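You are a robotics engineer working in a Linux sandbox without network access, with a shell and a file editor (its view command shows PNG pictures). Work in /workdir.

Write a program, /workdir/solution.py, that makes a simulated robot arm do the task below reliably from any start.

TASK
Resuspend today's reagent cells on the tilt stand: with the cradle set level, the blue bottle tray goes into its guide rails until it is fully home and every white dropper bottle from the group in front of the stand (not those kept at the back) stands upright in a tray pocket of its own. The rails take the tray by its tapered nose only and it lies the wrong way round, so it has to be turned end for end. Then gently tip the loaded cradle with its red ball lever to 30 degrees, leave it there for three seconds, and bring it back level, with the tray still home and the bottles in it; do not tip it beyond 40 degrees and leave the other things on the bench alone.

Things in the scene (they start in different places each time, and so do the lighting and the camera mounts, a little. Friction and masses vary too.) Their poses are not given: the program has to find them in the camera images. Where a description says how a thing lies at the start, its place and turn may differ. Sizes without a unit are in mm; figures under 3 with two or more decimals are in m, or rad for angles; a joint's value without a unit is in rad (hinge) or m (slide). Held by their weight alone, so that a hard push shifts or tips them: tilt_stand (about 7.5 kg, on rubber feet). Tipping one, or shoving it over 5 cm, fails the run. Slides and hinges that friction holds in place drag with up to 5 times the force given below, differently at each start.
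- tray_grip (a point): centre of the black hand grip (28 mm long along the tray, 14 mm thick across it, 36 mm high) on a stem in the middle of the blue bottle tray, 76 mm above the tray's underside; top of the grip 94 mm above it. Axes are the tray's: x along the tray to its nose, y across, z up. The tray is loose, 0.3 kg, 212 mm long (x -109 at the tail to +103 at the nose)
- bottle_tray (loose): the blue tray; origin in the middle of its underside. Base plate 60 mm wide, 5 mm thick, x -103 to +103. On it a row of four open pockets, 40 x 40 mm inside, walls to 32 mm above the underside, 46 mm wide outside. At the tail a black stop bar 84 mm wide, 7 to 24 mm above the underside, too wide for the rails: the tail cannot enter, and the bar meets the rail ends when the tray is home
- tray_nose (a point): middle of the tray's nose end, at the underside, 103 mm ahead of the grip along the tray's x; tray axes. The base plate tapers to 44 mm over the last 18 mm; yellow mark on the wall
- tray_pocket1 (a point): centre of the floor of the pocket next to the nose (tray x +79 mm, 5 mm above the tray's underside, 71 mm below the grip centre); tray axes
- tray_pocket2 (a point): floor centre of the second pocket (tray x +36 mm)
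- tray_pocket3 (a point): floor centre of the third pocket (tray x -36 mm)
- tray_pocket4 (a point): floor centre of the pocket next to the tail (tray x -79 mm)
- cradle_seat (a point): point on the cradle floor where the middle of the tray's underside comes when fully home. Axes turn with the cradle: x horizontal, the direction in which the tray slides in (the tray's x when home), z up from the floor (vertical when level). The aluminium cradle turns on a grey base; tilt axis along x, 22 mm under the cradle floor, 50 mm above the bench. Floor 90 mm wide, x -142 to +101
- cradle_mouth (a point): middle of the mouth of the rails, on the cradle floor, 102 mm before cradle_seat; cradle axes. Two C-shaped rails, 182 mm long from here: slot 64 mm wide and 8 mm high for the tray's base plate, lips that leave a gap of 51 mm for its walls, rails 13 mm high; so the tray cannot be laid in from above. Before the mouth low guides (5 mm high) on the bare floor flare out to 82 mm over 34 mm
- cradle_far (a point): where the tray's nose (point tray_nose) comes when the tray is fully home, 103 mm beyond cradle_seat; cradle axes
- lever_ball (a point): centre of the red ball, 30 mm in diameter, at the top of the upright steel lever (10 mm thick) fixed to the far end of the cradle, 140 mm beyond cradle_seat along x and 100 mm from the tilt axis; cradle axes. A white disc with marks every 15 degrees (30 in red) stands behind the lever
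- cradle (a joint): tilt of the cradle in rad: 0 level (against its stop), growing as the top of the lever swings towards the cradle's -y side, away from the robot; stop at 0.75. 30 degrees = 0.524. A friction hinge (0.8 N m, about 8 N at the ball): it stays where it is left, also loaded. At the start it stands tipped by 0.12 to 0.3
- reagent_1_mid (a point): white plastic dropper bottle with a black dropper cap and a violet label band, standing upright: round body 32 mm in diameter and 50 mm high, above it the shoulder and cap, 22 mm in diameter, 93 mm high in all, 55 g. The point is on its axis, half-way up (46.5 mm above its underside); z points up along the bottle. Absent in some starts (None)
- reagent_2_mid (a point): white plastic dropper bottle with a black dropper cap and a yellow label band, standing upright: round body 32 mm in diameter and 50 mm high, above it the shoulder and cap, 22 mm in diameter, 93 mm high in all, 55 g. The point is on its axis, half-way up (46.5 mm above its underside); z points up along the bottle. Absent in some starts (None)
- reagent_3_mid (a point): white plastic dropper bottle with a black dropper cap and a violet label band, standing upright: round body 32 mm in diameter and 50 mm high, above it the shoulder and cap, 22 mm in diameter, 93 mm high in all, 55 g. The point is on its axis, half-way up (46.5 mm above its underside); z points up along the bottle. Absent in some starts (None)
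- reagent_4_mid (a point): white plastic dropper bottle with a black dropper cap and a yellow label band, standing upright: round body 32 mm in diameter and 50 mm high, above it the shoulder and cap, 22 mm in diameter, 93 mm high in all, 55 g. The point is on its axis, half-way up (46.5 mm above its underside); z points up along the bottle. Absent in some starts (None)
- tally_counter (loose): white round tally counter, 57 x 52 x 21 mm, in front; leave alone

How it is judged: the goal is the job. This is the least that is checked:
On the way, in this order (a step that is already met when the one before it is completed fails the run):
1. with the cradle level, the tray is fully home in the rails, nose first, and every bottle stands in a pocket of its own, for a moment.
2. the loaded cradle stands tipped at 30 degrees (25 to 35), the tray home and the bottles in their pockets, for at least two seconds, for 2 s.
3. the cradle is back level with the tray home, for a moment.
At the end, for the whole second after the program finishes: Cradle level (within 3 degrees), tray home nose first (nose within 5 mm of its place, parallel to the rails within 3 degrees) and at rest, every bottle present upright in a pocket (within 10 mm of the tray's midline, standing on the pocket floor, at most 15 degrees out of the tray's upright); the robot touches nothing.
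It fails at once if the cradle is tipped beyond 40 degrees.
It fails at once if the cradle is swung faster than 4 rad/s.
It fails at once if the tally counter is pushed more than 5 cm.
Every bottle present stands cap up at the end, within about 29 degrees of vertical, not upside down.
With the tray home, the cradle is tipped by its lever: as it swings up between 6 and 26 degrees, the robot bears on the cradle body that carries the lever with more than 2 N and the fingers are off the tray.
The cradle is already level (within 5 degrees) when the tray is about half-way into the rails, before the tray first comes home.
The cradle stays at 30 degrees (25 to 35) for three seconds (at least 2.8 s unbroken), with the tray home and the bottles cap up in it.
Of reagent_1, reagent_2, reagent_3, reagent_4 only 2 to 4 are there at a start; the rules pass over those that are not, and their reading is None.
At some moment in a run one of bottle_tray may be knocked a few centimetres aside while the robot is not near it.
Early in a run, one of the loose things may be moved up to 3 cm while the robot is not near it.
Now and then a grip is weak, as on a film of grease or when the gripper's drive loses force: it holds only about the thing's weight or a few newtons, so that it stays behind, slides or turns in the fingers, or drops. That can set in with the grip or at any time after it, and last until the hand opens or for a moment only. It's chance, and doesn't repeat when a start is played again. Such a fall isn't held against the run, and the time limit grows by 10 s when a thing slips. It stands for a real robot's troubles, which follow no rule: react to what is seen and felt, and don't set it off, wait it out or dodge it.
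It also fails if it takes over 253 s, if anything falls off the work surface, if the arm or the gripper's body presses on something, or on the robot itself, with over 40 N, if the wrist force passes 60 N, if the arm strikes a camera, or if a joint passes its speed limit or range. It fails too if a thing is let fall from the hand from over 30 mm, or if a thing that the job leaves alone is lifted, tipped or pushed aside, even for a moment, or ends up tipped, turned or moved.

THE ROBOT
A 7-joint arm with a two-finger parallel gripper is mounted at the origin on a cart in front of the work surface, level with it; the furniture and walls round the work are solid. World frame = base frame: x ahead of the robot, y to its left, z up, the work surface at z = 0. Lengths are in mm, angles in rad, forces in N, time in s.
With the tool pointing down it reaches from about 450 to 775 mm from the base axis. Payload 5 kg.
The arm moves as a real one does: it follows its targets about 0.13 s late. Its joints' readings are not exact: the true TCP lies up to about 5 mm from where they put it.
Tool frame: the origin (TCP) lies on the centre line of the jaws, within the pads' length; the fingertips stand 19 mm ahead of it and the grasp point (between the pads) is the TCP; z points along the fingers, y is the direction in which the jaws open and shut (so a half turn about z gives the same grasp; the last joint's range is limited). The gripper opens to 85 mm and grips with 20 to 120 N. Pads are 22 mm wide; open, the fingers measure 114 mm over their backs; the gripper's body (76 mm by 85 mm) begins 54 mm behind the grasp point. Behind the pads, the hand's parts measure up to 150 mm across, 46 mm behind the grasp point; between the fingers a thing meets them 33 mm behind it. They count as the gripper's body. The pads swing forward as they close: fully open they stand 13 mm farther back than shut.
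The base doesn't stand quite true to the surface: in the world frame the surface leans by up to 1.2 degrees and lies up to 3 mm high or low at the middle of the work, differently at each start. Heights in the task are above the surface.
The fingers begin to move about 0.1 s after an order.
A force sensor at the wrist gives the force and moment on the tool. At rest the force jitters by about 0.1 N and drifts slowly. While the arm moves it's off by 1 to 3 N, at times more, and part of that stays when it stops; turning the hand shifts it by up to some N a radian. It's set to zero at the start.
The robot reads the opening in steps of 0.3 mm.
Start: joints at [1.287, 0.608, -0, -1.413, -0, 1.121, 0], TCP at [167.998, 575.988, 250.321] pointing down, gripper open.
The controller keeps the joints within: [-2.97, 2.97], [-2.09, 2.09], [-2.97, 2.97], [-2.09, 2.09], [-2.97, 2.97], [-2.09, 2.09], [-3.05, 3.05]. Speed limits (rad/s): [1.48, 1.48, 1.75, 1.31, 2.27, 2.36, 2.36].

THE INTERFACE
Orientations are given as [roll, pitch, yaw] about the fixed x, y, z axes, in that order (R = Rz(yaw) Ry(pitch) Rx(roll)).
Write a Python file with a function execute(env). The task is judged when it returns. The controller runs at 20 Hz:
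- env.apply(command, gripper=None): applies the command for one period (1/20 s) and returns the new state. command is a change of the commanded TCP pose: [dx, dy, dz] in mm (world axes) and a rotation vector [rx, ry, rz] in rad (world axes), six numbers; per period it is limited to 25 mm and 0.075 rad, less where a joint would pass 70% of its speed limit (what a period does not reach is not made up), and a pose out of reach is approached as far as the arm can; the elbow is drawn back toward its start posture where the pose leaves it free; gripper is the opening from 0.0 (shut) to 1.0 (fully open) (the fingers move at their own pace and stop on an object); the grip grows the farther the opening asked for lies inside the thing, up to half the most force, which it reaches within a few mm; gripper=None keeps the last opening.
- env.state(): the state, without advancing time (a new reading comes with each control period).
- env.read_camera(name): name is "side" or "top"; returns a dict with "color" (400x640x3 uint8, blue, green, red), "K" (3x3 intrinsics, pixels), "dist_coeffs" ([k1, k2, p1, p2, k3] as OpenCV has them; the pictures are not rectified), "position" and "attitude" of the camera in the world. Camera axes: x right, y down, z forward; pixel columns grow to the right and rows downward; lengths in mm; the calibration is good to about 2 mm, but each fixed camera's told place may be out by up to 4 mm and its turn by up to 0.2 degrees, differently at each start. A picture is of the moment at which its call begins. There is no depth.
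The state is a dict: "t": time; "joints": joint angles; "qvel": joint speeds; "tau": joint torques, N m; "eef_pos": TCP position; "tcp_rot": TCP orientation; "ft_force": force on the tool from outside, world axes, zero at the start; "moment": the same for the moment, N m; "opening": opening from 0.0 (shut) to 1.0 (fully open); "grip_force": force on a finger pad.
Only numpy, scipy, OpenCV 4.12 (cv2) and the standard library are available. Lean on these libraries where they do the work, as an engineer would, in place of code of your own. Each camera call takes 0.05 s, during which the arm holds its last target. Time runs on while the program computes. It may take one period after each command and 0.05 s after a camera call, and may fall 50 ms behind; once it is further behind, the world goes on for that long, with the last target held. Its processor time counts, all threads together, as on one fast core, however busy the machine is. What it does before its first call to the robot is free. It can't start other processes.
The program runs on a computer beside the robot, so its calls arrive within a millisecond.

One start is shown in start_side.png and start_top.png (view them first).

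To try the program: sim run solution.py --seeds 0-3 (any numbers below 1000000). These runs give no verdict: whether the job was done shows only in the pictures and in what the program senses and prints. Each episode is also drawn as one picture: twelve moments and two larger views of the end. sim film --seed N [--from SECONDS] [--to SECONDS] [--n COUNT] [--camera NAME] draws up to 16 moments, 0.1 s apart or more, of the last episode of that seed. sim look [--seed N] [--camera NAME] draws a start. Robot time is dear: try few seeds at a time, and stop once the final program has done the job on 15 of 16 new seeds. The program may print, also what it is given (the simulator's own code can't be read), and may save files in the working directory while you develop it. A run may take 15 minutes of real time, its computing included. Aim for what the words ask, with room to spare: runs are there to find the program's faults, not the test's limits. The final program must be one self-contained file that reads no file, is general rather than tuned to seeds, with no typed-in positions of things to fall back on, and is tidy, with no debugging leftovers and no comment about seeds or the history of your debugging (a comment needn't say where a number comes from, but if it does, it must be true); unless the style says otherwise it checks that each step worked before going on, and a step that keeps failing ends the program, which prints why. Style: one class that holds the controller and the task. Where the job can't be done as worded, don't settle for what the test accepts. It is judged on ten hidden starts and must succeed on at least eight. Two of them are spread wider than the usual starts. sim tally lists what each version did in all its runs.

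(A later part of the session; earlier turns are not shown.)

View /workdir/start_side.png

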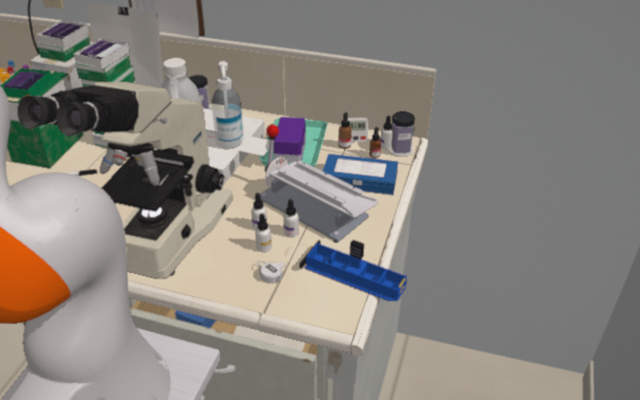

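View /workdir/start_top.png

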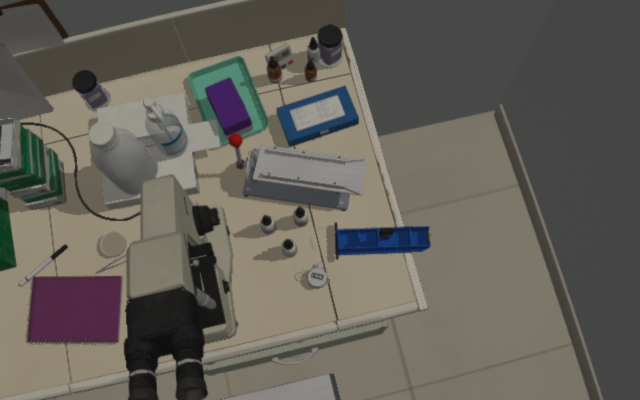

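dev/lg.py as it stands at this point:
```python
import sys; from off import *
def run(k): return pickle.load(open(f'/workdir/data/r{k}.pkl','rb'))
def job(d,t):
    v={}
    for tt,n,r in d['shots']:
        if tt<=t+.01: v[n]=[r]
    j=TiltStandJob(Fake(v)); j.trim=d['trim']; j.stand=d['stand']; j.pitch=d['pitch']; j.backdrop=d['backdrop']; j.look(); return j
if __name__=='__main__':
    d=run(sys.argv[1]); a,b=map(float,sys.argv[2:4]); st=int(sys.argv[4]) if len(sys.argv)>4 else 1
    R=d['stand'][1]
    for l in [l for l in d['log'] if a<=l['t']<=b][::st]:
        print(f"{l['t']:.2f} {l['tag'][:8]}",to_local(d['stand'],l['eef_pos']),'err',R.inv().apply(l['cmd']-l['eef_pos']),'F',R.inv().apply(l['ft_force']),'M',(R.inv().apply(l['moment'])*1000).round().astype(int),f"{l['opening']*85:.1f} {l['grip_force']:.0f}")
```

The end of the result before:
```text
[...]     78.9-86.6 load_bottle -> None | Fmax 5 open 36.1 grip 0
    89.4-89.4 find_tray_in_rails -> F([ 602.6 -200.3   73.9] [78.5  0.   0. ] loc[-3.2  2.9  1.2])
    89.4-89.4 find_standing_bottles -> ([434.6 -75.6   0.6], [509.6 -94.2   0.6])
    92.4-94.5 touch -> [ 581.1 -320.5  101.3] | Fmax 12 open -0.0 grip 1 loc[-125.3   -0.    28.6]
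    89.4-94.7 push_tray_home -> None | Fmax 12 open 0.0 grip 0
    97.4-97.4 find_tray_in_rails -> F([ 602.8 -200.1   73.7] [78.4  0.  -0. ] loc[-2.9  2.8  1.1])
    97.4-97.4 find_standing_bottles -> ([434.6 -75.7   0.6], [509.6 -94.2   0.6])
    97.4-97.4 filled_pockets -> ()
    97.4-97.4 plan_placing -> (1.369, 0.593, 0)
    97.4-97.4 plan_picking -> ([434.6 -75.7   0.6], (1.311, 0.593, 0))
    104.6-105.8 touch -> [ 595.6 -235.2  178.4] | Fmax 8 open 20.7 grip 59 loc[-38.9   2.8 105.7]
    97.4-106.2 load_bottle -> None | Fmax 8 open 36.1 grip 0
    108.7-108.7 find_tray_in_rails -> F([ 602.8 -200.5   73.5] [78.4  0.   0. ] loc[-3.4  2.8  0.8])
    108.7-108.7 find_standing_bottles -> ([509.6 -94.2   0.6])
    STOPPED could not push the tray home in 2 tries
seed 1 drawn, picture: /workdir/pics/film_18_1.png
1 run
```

```bash
cd /workdir/dev; python3 lg.py 36806 44.5 54.5 3; python3 lg.py 36806 71 76 2;python3 lg.py 36806 85.5 86.2 1; python3 lg.py 36806 105.2 105.8 1; python3 - <<'E'
from lg import *
d=run(36806); T=[]
for t in (68,79,108.8):
    j=job(d,t); f=j.find_tray_in_rails()
    T.append(draw(j,[rect(f,-102,102,23,32),rect(f,-14,14,7,94),rect(j.stand,-142,101,45,0)] if t<70 else [],(600,-200,90),80,4))
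cv2.imwrite('/workdir/pics/a.png',np.hstack(T))
E
```

View /workdir/pics/a.png

```text
44.52 turn_tra [-174.4  191.6    8.6] err [-0.1 -0.   0. ] F [-0.  -0.1 -0.6] M [123 587  -1] 34.0 0
44.67 turn_tra [-174.6  191.7    8.6] err [ 0.  -0.   0.1] F [-0.3 -0.3 -1.2] M [131 619   8] 34.0 0
44.88 turn_tra [-174.6  191.6    8.6] err [-0.  0. -0.] F [-0.3 -0.1 -1.2] M [131 613   2] 28.1 0
45.02 turn_tra [-174.6  191.6    8.8] err [-0.  -0.  -0.1] F [-1.3  0.8  4.7] M [482 157  96] 13.3 60
45.17 insert_t [-174.5  191.6    8.8] err [-0.  -0.   0.8] F [-0.9  1.2  2.6] M [539 310 125] 13.3 59
45.33 insert_t [-174.5  191.7   12.6] err [-0.1 -0.1 10.2] F [ 0.2 -0.1 -5.7] M [ 226 1009   16] 13.3 58
45.48 insert_t [-174.6  191.7   28.1] err [-0.  -0.1 18.2] F [-0.   0.1 -3.9] M [217 995   8] 13.3 58
45.62 insert_t [-174.7  191.6   52.2] err [ 0.1 -0.  21.7] F [-1.   0.  -3.8] M [224 972  14] 13.3 58
45.77 insert_t [-174.8  191.6   79.3] err [ 0.1  0.1 20.2] F [-0.1 -0.1 -3.4] M [195 945   9] 13.3 58
45.92 insert_t [-174.8  191.5  102.9] err [ 0.1  0.1 13.9] F [ 0.3 -0.2 -2.6] M [209 911  23] 13.3 58
46.08 insert_t [-174.8  191.6  117. ] err [-0.  -0.5  3.6] F [ 0.2  0.4 -2.7] M [207 898  18] 13.3 58
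46.23 insert_t [-175.4  189.3  120.2] err [-1.5 -6.1  0.4] F [ 0.2  1.1 -3.3] M [271 930  50] 13.3 58
46.38 insert_t [-178.   179.6  120.5] err [ -3.  -12.2   0.1] F [ 0.1  1.4 -4.2] M [256 944  51] 13.3 58
46.52 insert_t [-182.2  162.6  120.6] err [ -3.8 -16.9   0. ] F [ 0.1  1.4 -2.8] M [224 960  28] 13.3 58
46.67 insert_t [-187.4  140.2  120.6] err [ -4.  -20.1   0. ] F [ 0.3  1.1 -4.3] M [184 954  28] 13.3 58
46.83 insert_t [-192.8  114.2  120.6] err [ -3.8 -21.6   0. ] F [ 0.1 -0.1 -4.5] M [143 990  18] 13.3 58
46.98 insert_t [-197.8   86.6  120.6] err [ -3.2 -21.5   0. ] F [-0.   1.  -2.5] M [ 88 976  17] 13.3 58
47.12 insert_t [-202.    59.7  120.6] err [ -2.5 -19.8   0. ] F [ 0.1 -0.2 -4.1] M [ 37 989   0] 13.3 58
47.27 insert_t [-205.2   35.5  120.5] err [ -1.7 -16.3   0.1] F [ 0.4 -0.7 -3.3] M [  4 992 -19] 13.3 58
47.42 insert_t [-207.2   16.3  120.5] err [ -1.  -11.1   0.1] F [-0.5 -1.4 -3.3] M [-44 968 -18] 13.3 58
47.58 insert_t [-208.3    4.3  120.4] err [-0.4 -4.3  0.2] F [-0.5 -1.4 -3.9] M [-73 993 -33] 13.3 58
47.73 insert_t [-208.7    0.4  117.7] err [ -0.   -0.4 -10.3] F [ 0.4 -0.3 -1.3] M [ -6 902  -5] 13.3 58
47.88 insert_t [-208.7   -0.   102.3] err [  0.1   0.  -13.5] F [ 0.7 -0.2 -3.7] M [ 14 998  18] 13.3 58
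48.02 insert_t [-208.6    0.2   89.2] err [-0.1 -0.2 -2.2] F [ 0.1 -0.4 -4.3] M [  15 1029   24] 13.3 58
48.23 touch [-208.7    0.1   86.9] err [-0.  -0.1 -0.4] F [ 0.  -0.5 -3.6] M [  7 974   6] 13.3 58
48.38 touch [-208.7    0.    86. ] err [ 0.  -0.  -0.8] F [-0.1 -0.3 -3.4] M [ 11 962  14] 13.3 58
48.52 touch [-208.7    0.    84.7] err [-0.  -0.  -0.9] F [-0.1 -0.7 -3.5] M [  5 977  14] 13.3 58
48.67 touch [-208.7    0.    83.4] err [ 0.  -0.  -0.9] F [-0.1  0.  -3.9] M [  1 966  27] 13.3 58
48.83 touch [-208.7    0.    82. ] err [ 0.  -0.  -0.9] F [ 0.1 -0.1 -3.5] M [  6 984  10] 13.3 58
48.98 touch [-208.7    0.    80.7] err [ 0.  -0.  -0.9] F [-0.1 -0.3 -3.2] M [  7 962  12] 13.3 58
49.12 touch [-208.7    0.    79.3] err [ 0.  -0.  -0.9] F [-0.6 -0.5 -2. ] M [ 29 781   6] 13.3 59
49.27 touch [-208.6    0.    78.9] err [-0.   0.   0.4] F [ 0.4 -0.2  1.3] M [136  37  -2] 13.3 59
49.42 touch [-208.6    0.1   79.2] err [-0.1 -0.   0.1] F [ 0.1 -0.5 -2. ] M [ 43 585  -7] 13.3 59
49.58 insert_t [-208.7    0.1   79.5] err [ 1.  -0.   0.3] F [-0.3 -0.5 -3.5] M [  2 986   5] 13.3 58
49.73 insert_t [-206.9    0.1   79.6] err [ 2.3 -0.   0.2] F [-0.8 -0.4 -3.6] M [ -4 975   0] 13.3 58
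49.88 insert_t [-204.     0.1   79.6] err [ 2.4 -0.1  0.2] F [-0.6 -0.2 -3.5] M [  1 973   7] 13.3 58
50.02 insert_t [-201.1    0.1   79.6] err [ 2.4 -0.   0.2] F [ 0.2  0.1 -3.7] M [ 11 978  16] 13.3 58
50.17 insert_t [-198.1    0.1   79.6] err [ 2.4 -0.1  0.2] F [-0.1 -0.1 -3.6] M [ 11 970  20] 13.3 58
50.33 insert_t [-195.1    0.1   79.6] err [ 2.4 -0.   0.2] F [-0.1  0.3 -3.7] M [ -2 983  26] 13.3 58
50.48 insert_t [-192.1    0.1   79.6] err [ 2.4 -0.   0.2] F [-0.3 -0.2 -3.2] M [  6 963  20] 13.3 58
50.62 insert_t [-189.1    0.1   79.7] err [ 2.4 -0.   0.2] F [-0.3 -0.5 -3.2] M [  9 964  10] 13.3 58
50.77 insert_t [-186.1    0.1   79.7] err [ 2.4 -0.   0.2] F [-0.4 -0.6 -3.4] M [  7 984   2] 13.3 58
50.92 insert_t [-183.1    0.1   79.6] err [ 2.4 -0.   0.2] F [ 0.2 -0.5 -3.5] M [  9 981  16] 13.3 58
51.08 insert_t [-180.1    0.1   79.6] err [ 2.4 -0.   0.2] F [ 0.1 -0.2 -3.6] M [ -4 979  17] 13.3 58
51.23 insert_t [-177.1    0.1   79.6] err [ 2.4 -0.   0.2] F [-0.1 -0.  -4. ] M [  0 982  11] 13.3 58
51.38 insert_t [-172.9    0.1   79.6] err [ 5.  -0.1  0.2] F [-0.1 -0.1 -3.8] M [  10 1000   26] 13.3 58
51.52 insert_t [-166.5    0.1   79.6] err [ 5.3 -0.   0.2] F [-1.  -0.5 -3.7] M [  4 975  16] 13.3 58
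51.67 insert_t [-159.8    0.1   79.7] err [ 5.4 -0.   0.2] F [-0.3 -0.2 -3.6] M [ 10 978  17] 13.3 58
51.83 insert_t [-153.     0.1   79.7] err [ 5.4 -0.   0.2] F [-0.3 -0.2 -3.1] M [ -5 966  11] 13.3 58
51.98 insert_t [-146.3    0.1   79.7] err [ 5.4 -0.   0.2] F [-0.3  0.3 -3.7] M [  9 981  21] 13.3 58
52.12 insert_t [-139.6    0.1   79.7] err [ 5.4 -0.   0.2] F [-0.2 -0.1 -3.8] M [  4 982   7] 13.3 58
52.27 insert_t [-132.8    0.1   79.7] err [ 5.4 -0.   0.1] F [-0.4  0.  -4.2] M [ 10 973  12] 13.3 58
52.42 insert_t [-126.     0.1   79.7] err [ 5.4 -0.   0.2] F [ 0.1 -0.  -3.6] M [  4 964  10] 13.3 58
52.58 insert_t [-119.3    0.1   79.7] err [ 5.4 -0.   0.2] F [-0.7  0.1 -3.6] M [  4 965   6] 13.3 58
52.73 insert_t [-112.6    0.1   79.7] err [ 5.4 -0.   0.2] F [ 0.1  0.3 -3.7] M [ -1 971   7] 13.3 58
52.88 insert_t [-105.8    0.1   79.7] err [ 5.4 -0.   0.2] F [ 0.6  0.5 -3.5] M [  6 979  10] 13.3 58
53.02 insert_t [-99.    0.1  79.7] err [ 5.4 -0.   0.2] F [ 0.1  0.2 -3.7] M [ 13 978  21] 13.3 58
53.17 insert_t [-92.3   0.1  79.7] err [ 5.4 -0.   0.2] F [ 0.2 -0.4 -3.7] M [  3 987  18] 13.3 58
53.33 insert_t [-85.6   0.1  79.7] err [ 5.4 -0.   0.2] F [-0.5  0.4 -3.2] M [  4 975   4] 13.3 58
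53.48 insert_t [-78.8   0.1  79.7] err [ 5.4 -0.   0.2] F [ 0.   0.3 -3.5] M [ -5 974  11] 13.3 58
53.62 insert_t [-72.1   0.1  79.7] err [ 5.4 -0.   0.2] F [-0.5 -0.1 -4. ] M [  5 976  12] 13.3 58
53.77 insert_t [-65.3   0.1  79.7] err [ 5.4 -0.   0.2] F [-0.2  0.1 -3.7] M [  9 966  13] 13.3 58
53.92 insert_t [-58.6   0.1  79.7] err [ 5.4 -0.   0.2] F [-0.3 -0.2 -3.5] M [ 10 971  10] 13.3 58
54.08 insert_t [-51.8   0.1  79.7] err [ 5.4 -0.   0.2] F [-0.4 -0.2 -3.8] M [-10 971  16] 13.3 58
54.23 insert_t [-45.7   0.   79.7] err [ 1.6 -0.   0.1] F [ 1.2  0.3 -3.5] M [ 13 920  11] 13.3 58
54.38  [-44.3   0.1  79.7] err [ 0.2 -0.1  0.1] F [ 0.   0.1 -3.8] M [ 11 963  21] 13.3 58
71.03 load_bot [ 11.7 177.7  22.7] err [  0.    0.1 -12. ] F [-0.3 -0.3 -1.2] M [138 669   6] 44.0 0
71.12 load_bot [ 11.7 177.8  13.1] err [-0.  -0.  -7.5] F [-0.7 -0.1 -0.8] M [134 673  12] 44.0 0
71.22 load_bot [ 11.7 177.8   7.5] err [-0.  -0.  -2.5] F [-0.9  0.2 -1.8] M [154 685  11] 44.0 0
71.33 load_bot [ 11.7 177.8   5.6] err [-0.  -0.  -0.6] F [-0.3 -0.1 -0.8] M [150 657  17] 44.0 0
71.42 load_bot [ 11.7 177.8   5.1] err [-0.  -0.  -0.1] F [-0.2  0.1 -0.6] M [135 656  14] 44.0 0
71.53 load_bot [ 11.7 177.8   5. ] err [-0. -0. -0.] F [-0.   0.1 -0.5] M [138 657   7] 30.7 0
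71.62 load_bot [ 11.7 177.8   5. ] err [-0.  0. -0.] F [-0.1 -0.2 -0.9] M [157 718   5] 20.7 59
71.72 load_bot [ 11.7 177.8   5. ] err [-0.  0.  0.] F [-0.1 -0.4 -1. ] M [160 706   3] 20.7 59
71.83 load_bot [ 11.7 177.8   5. ] err [-0.   0.   1.1] F [-0.2 -0.1 -1.2] M [156 727  11] 20.7 59
71.92 load_bot [ 11.7 177.8   6.7] err [-0.  -0.1  7.2] F [-0.3 -0.4 -1.2] M [162 749   1] 20.7 59
72.03 load_bot [ 11.7 177.8  13.5] err [-0.1 -0.1 14.1] F [-0.3 -0.5 -2.3] M [159 751  22] 20.7 59
72.12 load_bot [ 11.7 177.8  25.9] err [-0.  -0.  19.4] F [-0.1 -0.1 -1.2] M [162 723  14] 20.7 59
72.22 load_bot [ 11.6 177.7  42.5] err [ 0.   0.1 22.4] F [ 0.1  0.  -2.4] M [160 719   7] 20.7 59
72.33 load_bot [ 11.6 177.6  61.4] err [ 0.1  0.2 23.1] F [-0.8 -1.1 -1.9] M [150 709  13] 20.7 59
72.42 load_bot [ 11.5 177.5  80.7] err [ 0.1  0.2 21.5] F [-0.5  0.4 -1.5] M [144 703  12] 20.7 59
72.53 load_bot [ 11.5 177.5  98.4] err [ 0.1  0.2 17.6] F [-0.5  0.4 -0.4] M [149 676  13] 20.7 59
72.62 load_bot [ 11.5 177.6 112.5] err [ 0.1  0.2 11.3] F [-0.3  0.1  0.3] M [144 679  13] 20.7 59
72.72 load_bot [ 11.5 177.6 121.1] err [ 0.5 -1.   3.8] F [0.4 0.5 0.5] M [164 678  16] 20.7 59
72.83 load_bot [ 12.3 175.8 124. ] err [ 3.5 -7.8  0.9] F [-0.5  1.4 -0. ] M [210 722  39] 20.7 59
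72.92 load_bot [ 15.4 168.4 124.6] err [  7.1 -15.2   0.2] F [-0.8  1.2 -1. ] M [224 731  48] 20.7 59
73.03 load_bot [ 21.5 155.  124.8] err [ 10.3 -20.5   0.1] F [-0.3  0.8 -1.3] M [215 736  32] 20.7 59
73.12 load_bot [ 30.1 137.4 124.8] err [ 12.8 -23.2   0.1] F [-1.1  1.2  0.1] M [193 712  23] 20.7 59
73.22 load_bot [ 40.6 117.8 124.8] err [ 13.9 -23.1   0.1] F [ 1.4 -0.2 -1.5] M [183 708  -1] 20.7 59
73.33 load_bot [ 52.   98.7 124.8] err [ 13.3 -20.4   0.1] F [-0.1 -0.9 -1.6] M [180 695   8] 20.7 59
73.42 load_bot [ 62.7  82.2 124.9] err [ 10.5 -15.1   0. ] F [ 0.5 -0.8 -0.2] M [165 662 -25] 20.7 59
73.53 load_bot [ 71.   70.3 124.9] err [ 5.2 -7.5 -0. ] F [ 0.9 -1.  -1.3] M [150 637 -27] 20.7 59
73.67 load_bot [ 75.7  63.4 124.9] err [ 0.5 -3.9 -0.3] F [ 0.1  0.4 -0.8] M [236 663  27] 20.7 59
73.78 load_bot [ 76.   59.5 124.5] err [ 0.2 -8.6 -1. ] F [-0.8  1.3 -1.1] M [266 693  42] 20.7 59
73.88 load_bot [ 76.1  51.8 123.6] err [  0.1 -12.6  -1.5] F [-0.2  0.6  0.3] M [238 681  32] 20.7 59
73.97 load_bot [ 76.1  41.  122.4] err [  0.1 -14.5  -1.7] F [ 0.2  0.7 -0.6] M [225 686  33] 20.7 59
74.08 load_bot [ 76.1  28.7 121. ] err [  0.  -14.1  -1.7] F [-0.5  1.  -1. ] M [215 686  24] 20.7 59
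74.17 load_bot [ 76.2  17.2 119.6] err [  0.  -11.1  -1.3] F [-0.8 -0.5 -0.7] M [186 690  -9] 20.7 59
74.28 load_bot [ 76.2   8.5 118.6] err [-0.  -5.7 -0.7] F [-0.3 -1.4 -1.6] M [194 695 -28] 20.7 59
74.38 load_bot [ 76.3   4.3 118. ] err [-0.1 -1.5 -0.1] F [ 0. -0. -1.] M [198 696 -12] 20.7 59
74.47 touch [ 76.2   3.1 117.9] err [-0.  -0.3 -0.8] F [-0.   0.1 -0.8] M [213 679   7] 20.7 59
74.58 touch [ 76.1   2.9 117.1] err [ 0.  -0.1 -1.6] F [-0.5  0.4 -1.1] M [218 685   6] 20.7 59
74.67 touch [ 76.2   2.8 115.8] err [ 0.  -0.  -1.8] F [-0.5  0.  -0.9] M [215 680   5] 20.7 59
74.78 touch [ 76.2   2.8 114.2] err [ 0.  -0.  -1.9] F [ 0.1  0.2 -0.7] M [211 687  10] 20.7 59
74.88 touch [ 76.2   2.8 112.6] err [ 0.  -0.  -1.9] F [ 0.1 -0.  -0.8] M [218 683  15] 20.7 59
74.97 touch [ 76.2   2.8 111. ] err [ 0.  -0.  -1.9] F [ 0.3  0.5 -0.6] M [208 682   9] 20.7 59
75.08 touch [ 76.2   2.8 109.4] err [-0.  -0.  -1.9] F [-0.2  0.2 -1. ] M [216 684  15] 20.7 59
75.17 touch [ 76.2   2.8 107.8] err [ 0.  -0.  -1.9] F [ 0.2  0.  -1.3] M [213 689  -1] 20.7 59
75.28 touch [ 76.2   2.8 106.2] err [-0.  -0.  -1.9] F [ 0.2  0.  -0.8] M [219 692  19] 20.7 59
75.38 touch [ 76.4   2.7 105. ] err [-0.2  0.1  0.7] F [ 1.3  0.6 11.6] M [ -35 -789  119] 20.7 60
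75.47 touch [ 76.3   2.7 105.4] err [-0.1  0.1  0.3] F [0.  0.7 3.4] M [259 282  78] 20.7 59
75.58 touch [ 76.3   2.8 105.7] err [-0.   0.   0.1] F [-0.   0.3  0.8] M [266 555  45] 20.7 59
75.67 load_bot [ 76.2   2.8 105.7] err [-0. -0.  0.] F [-0.   0.3  0.5] M [259 604  41] 20.7 59
75.78 load_bot [ 76.2   2.8 105.7] err [-0.  0.  0.] F [ 0.1 -0.   0.3] M [198 619  10] 34.0 0
75.88 load_bot [ 76.2   2.8 105.7] err [-0.  0. -0.] F [ 0.  -0.   0.1] M [201 632  17] 36.1 0
75.97 load_bot [ 76.2   2.8 105.7] err [-0.  0. -0.] F [-0.1 -0.1  0.2] M [189 630   5] 36.1 0
85.53 touch [ 32.9   2.6 113.3] err [-0.  -0.  -1.9] F [ 0.1 -0.3 -0.9] M [  1 692  10] 20.7 59
85.58 touch [ 32.9   2.6 112.5] err [-0.  -0.  -1.9] F [ 0.1 -0.3 -1. ] M [ -5 710  14] 20.7 59
85.63 touch [ 32.9   2.7 111.7] err [-0.  -0.  -1.9] F [ 0.1  0.1 -0.8] M [  6 702  18] 20.7 59
85.68 touch [ 32.9   2.7 110.9] err [-0.  -0.  -1.9] F [ 0.2  0.3 -1. ] M [ -4 715  13] 20.7 59
85.73 touch [ 32.9   2.7 110.1] err [-0.  -0.  -1.9] F [ 0.   0.2 -0.8] M [  3 681  15] 20.7 59
85.78 touch [ 32.9   2.7 109.3] err [ 0.  -0.  -1.9] F [ 0.1  0.1 -0.8] M [  1 690  14] 20.7 59
85.83 touch [ 32.9   2.7 108.5] err [ 0.  -0.  -1.9] F [-0.1  0.2 -0.7] M [ -1 687  10] 20.7 59
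85.88 touch [ 32.9   2.7 107.7] err [ 0.  -0.  -1.9] F [ 0.2  0.2 -1. ] M [ -7 688  12] 20.7 59
85.93 touch [ 32.9   2.6 106.9] err [-0.   0.  -1.9] F [ 0.3  0.1 -0.8] M [  2 685  10] 20.7 59
85.98 touch [ 33.    2.6 106.2] err [-0.   0.  -1.9] F [0.3 0.4 5.1] M [58 33 25] 20.7 59
86.03 touch [ 33.    2.6 105.6] err [-0.1  0.1  0.9] F [ 0.6 -0.5 -0.9] M [-33 563 -12] 20.7 59
86.08 touch [ 33.    2.7 105.5] err [-0.1 -0.1  1. ] F [ 1.  -0.  -1.5] M [  3 537  15] 20.7 59
86.13 touch [ 33.    2.7 105.9] err [-0.1 -0.1  0.6] F [ 0.8 -0.2 -0.7] M [  0 532  14] 20.7 59
86.18 touch [ 33.    2.7 106.2] err [-0.1 -0.   0.3] F [ 0.8  0.  -0.8] M [  5 553  20] 20.7 59
105.23 touch [-39.    2.9 110.3] err [ 0.  -0.  -1.9] F [ 0.2 -0.1 -0.8] M [-11 702  -5] 20.7 59
105.28 touch [-39.    2.9 109.5] err [-0.  -0.  -1.9] F [ 0.3 -0.5 -1.3] M [  9 689  11] 20.7 59
105.33 touch [-39.    2.9 108.7] err [-0.  -0.  -1.9] F [ 0.3 -0.4 -0.6] M [ 13 700  15] 20.7 59
105.38 touch [-39.    2.9 107.9] err [-0.  -0.  -1.9] F [ 0.2 -0.4 -0.6] M [ -8 686  13] 20.7 59
105.43 touch [-39.    2.9 107.1] err [-0.  -0.  -1.9] F [-0.  -0.  -1.1] M [ -3 683   0] 20.7 59
105.48 touch [-39.    2.9 106.3] err [-0.  -0.  -1.9] F [ 0.5 -0.1 -0.1] M [ 17 527  14] 20.7 59
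105.53 touch [-38.9   2.8 105.7] err [-0.1  0.  -2. ] F [0.7 0.4 8. ] M [ 142 -321   60] 20.7 59
105.58 touch [-38.9   2.7 105.2] err [-0.1  0.1  0.8] F [ 0.2 -0.6 -0.3] M [-28 635 -11] 20.7 59
105.63 touch [-38.9   2.9 105. ] err [-0.1 -0.1  1. ] F [ 1.1 -0.  -2.1] M [  6 530  14] 20.7 59
105.68 touch [-38.9   2.9 105.4] err [-0.1 -0.1  0.6] F [ 1.  -0.1 -0.9] M [ 11 525   8] 20.7 59
105.73 touch [-38.9   2.8 105.7] err [-0.1 -0.   0.3] F [ 1.   0.1 -0.9] M [ -3 534  24] 20.7 59
105.78 touch [-38.9   2.8 105.9] err [-0.1 -0.   0.1] F [ 0.8  0.1 -1. ] M [  0 542  21] 20.7 59
```

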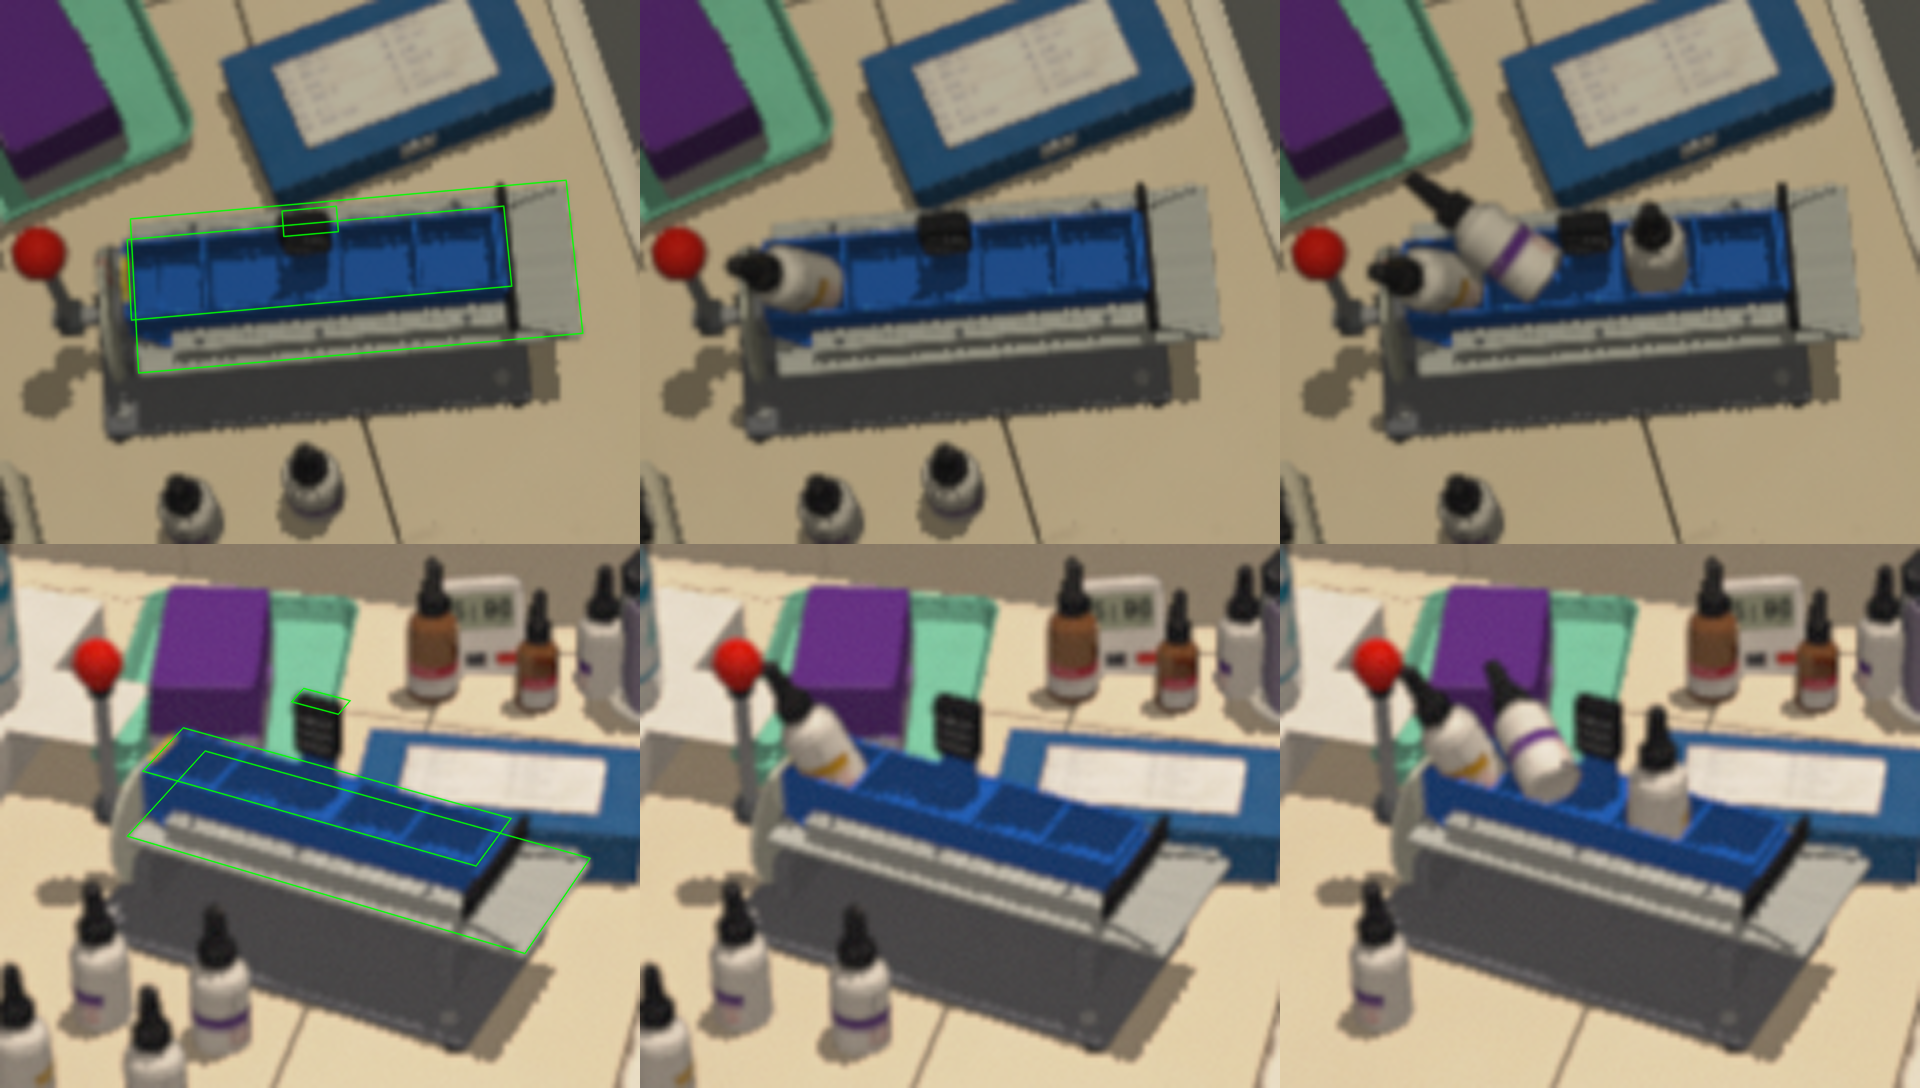

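```bash
cd /workdir/dev; cp ../data/r36806.pkl ../data/r1.pkl; python3 - <<'E'
from lg import *
import itertools
box=lambda *r: np.array(list(itertools.product(*r)),float)
G=box((-14,14),(-7,7),(58,94)); B=box((-109,-103),(-42,42),(7,24))
def sc(j,frame,C,names,reach):
    s=0
    for n in names:
        hull=outline(j.project(n,to_world(frame,C))); e=np.roll(hull,-1,0)-hull; L=np.linalg.norm(e,axis=1)
        o=e[:,None,::-1]*[1,-1]/L[:,None,None]; al=hull[:,None]+e[:,None]*np.linspace(.04,.96,20)[:,None]
        v=j.sample(n,'value',al+reach*np.array([-1,-.4,.4,1])[:,None,None,None]*o)
        s+=np.average(np.tanh((v[2]+v[3]-v[0]-v[1])/120).mean(1),weights=L)
    return s/len(names)
def rep(j,f,tag):
    out=[]
    for C,names,fr in ((G,CAMERAS,3),(G,['top'],2),(G,['side'],2),(B,CAMERAS,3),(B,['top'],2),(B,['side'],2)):
        g=f
        for reach in (3,1.2):
            c,s=maximise(lambda c:sc(j,(to_world(g,np.r_[c,0][:3]),g[1]),C,names,reach),[2]*fr); g=(to_world(g,np.r_[c,0][:3]),g[1])
        out+=[to_local(f,g[0])[:fr],round(s,2)]
    print(tag,*out)
d=run(1)
for t in (68,79,108.8): j=job(d,t); rep(j,j.stand,'home')
j=job(d,28.7); rep(j,j.find_tray(),'bench')
for i in range(12):
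    j=TiltStandJob(Fake(load(i))); j.look(); ball,px=j.find_ball(); j.align_cameras(ball,px); j.stand,tilt=j.find_stand(ball); j.note_backdrop(); rep(j,j.find_tray(),i)
E
```

```text
home [ 1.6 -0.3 -1.5] 0.5 [2.  4.2] 0.38 [0.7 1. ] 0.67 [ 0.6  1.  -3.1] 0.68 [0.7 2.4] 0.67 [-0.6  1.9] 0.68
home [ 1.5  0.3 -1.3] 0.49 [2.  4.3] 0.38 [0.7 1.3] 0.67 [ 0.6  1.  -3.1] 0.68 [0.8 2.5] 0.67 [-0.6  1.1] 0.68
home [ 0.9  1.3 -1. ] 0.51 [1.9 4.2] 0.43 [0.1 1.2] 0.67 [ 0.2  1.1 -2.9] 0.67 [0.4 2.6] 0.67 [-1.3  3.6] 0.67
bench [ 0.6  2.  -2.1] 0.61 [0.3 1. ] 0.59 [1.7 0.6] 0.62 [-2.5  1.5 -4.1] 0.66 [-2.4 -3.4] 0.76 [ 0.5 -0.8] 0.58
0 [ 1.1 -1.6  1. ] 0.62 [1.  1.4] 0.59 [ 0.5 -0.4] 0.65 [-0.2  0.3 -1.3] 0.62 [-0.2 -0.8] 0.73 [ 0.6 -0.5] 0.51
1 [ 0.7  1.9 -1.5] 0.61 [0.6 1.2] 0.6 [1.5 0.9] 0.62 [-2.4  1.7 -4. ] 0.66 [-2.3 -3.4] 0.76 [ 0.3 -0.4] 0.57
2 [ 2.2  0.5 -3.5] 0.57 [ 2.4 -0.9] 0.61 [ 4.9 -1.7] 0.53 [-0.4 -2.4  1.1] 0.47 [-0.5 -0.8] 0.56 [-1.3 -2. ] 0.37
3 [ 3.3 -3.4  0.2] 0.58 [ 3.4 -3.6] 0.62 [ 2.8 -2.6] 0.55 [ 0.5 -1.1 -0.9] 0.64 [ 0.5 -1.4] 0.67 [ 1.  -1.2] 0.61
4 [ 1.1  0.9 -2.9] 0.56 [ 0.6 -1.8] 0.66 [ 3.  -0.6] 0.51 [-1.5  1.3 -4.5] 0.62 [-1.4 -0.4] 0.74 [ 1.2 -1.4] 0.51
5 [ 1.   0.6 -3.5] 0.58 [ 0.9 -2.5] 0.62 [ 2.8 -1. ] 0.58 [-1.8  0.7 -5. ] 0.67 [-1.5 -1.4] 0.74 [ 2.2 -2.8] 0.6
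6 [ 2.3 -1.1  1.2] 0.53 [ 2.8 -0.1] 0.47 [ 1.1 -0.1] 0.62 [ 1.1 -0.   0.3] 0.52 [ 1.1 -0.1] 0.55 [0.7 0.8] 0.5
7 [ 0.7 -2.  -0.7] 0.57 [ 0.3 -3.2] 0.6 [ 0.5 -1.2] 0.55 [-0.8  1.7 -3.9] 0.64 [-0.7  0.2] 0.7 [ 1.5 -0.8] 0.59
8 [ 2.9 -1.5 -0.1] 0.57 [ 2.7 -2.8] 0.65 [ 2.6 -0.5] 0.54 [-0.3  1.3 -3.8] 0.62 [-0.2 -0.4] 0.72 [ 2.4 -1.4] 0.51
9 [ 1.2  0.6 -1.5] 0.56 [1.7 0. ] 0.53 [ 2.2 -0.6] 0.58 [-1.6  0.5 -2.3] 0.57 [-1.4 -0.3] 0.66 [ 0.1 -0.8] 0.48
10 [-0.2  1.1 -4.5] 0.57 [-0.7 -0. ] 0.57 [ 1.1 -3.2] 0.55 [-0.4  0.4 -6.2] 0.54 [-0.4 -0.5] 0.62 [ 2.2 -5.8] 0.46
11 [ 1.7  0.9 -6. ] 0.54 [ 1.8 -1.3] 0.57 [ 6.4 -2.9] 0.5 [ 0.4 -0.2  0.9] 0.45 [ 0.3 -0.3] 0.55 [-0.6  1.2] 0.36
```

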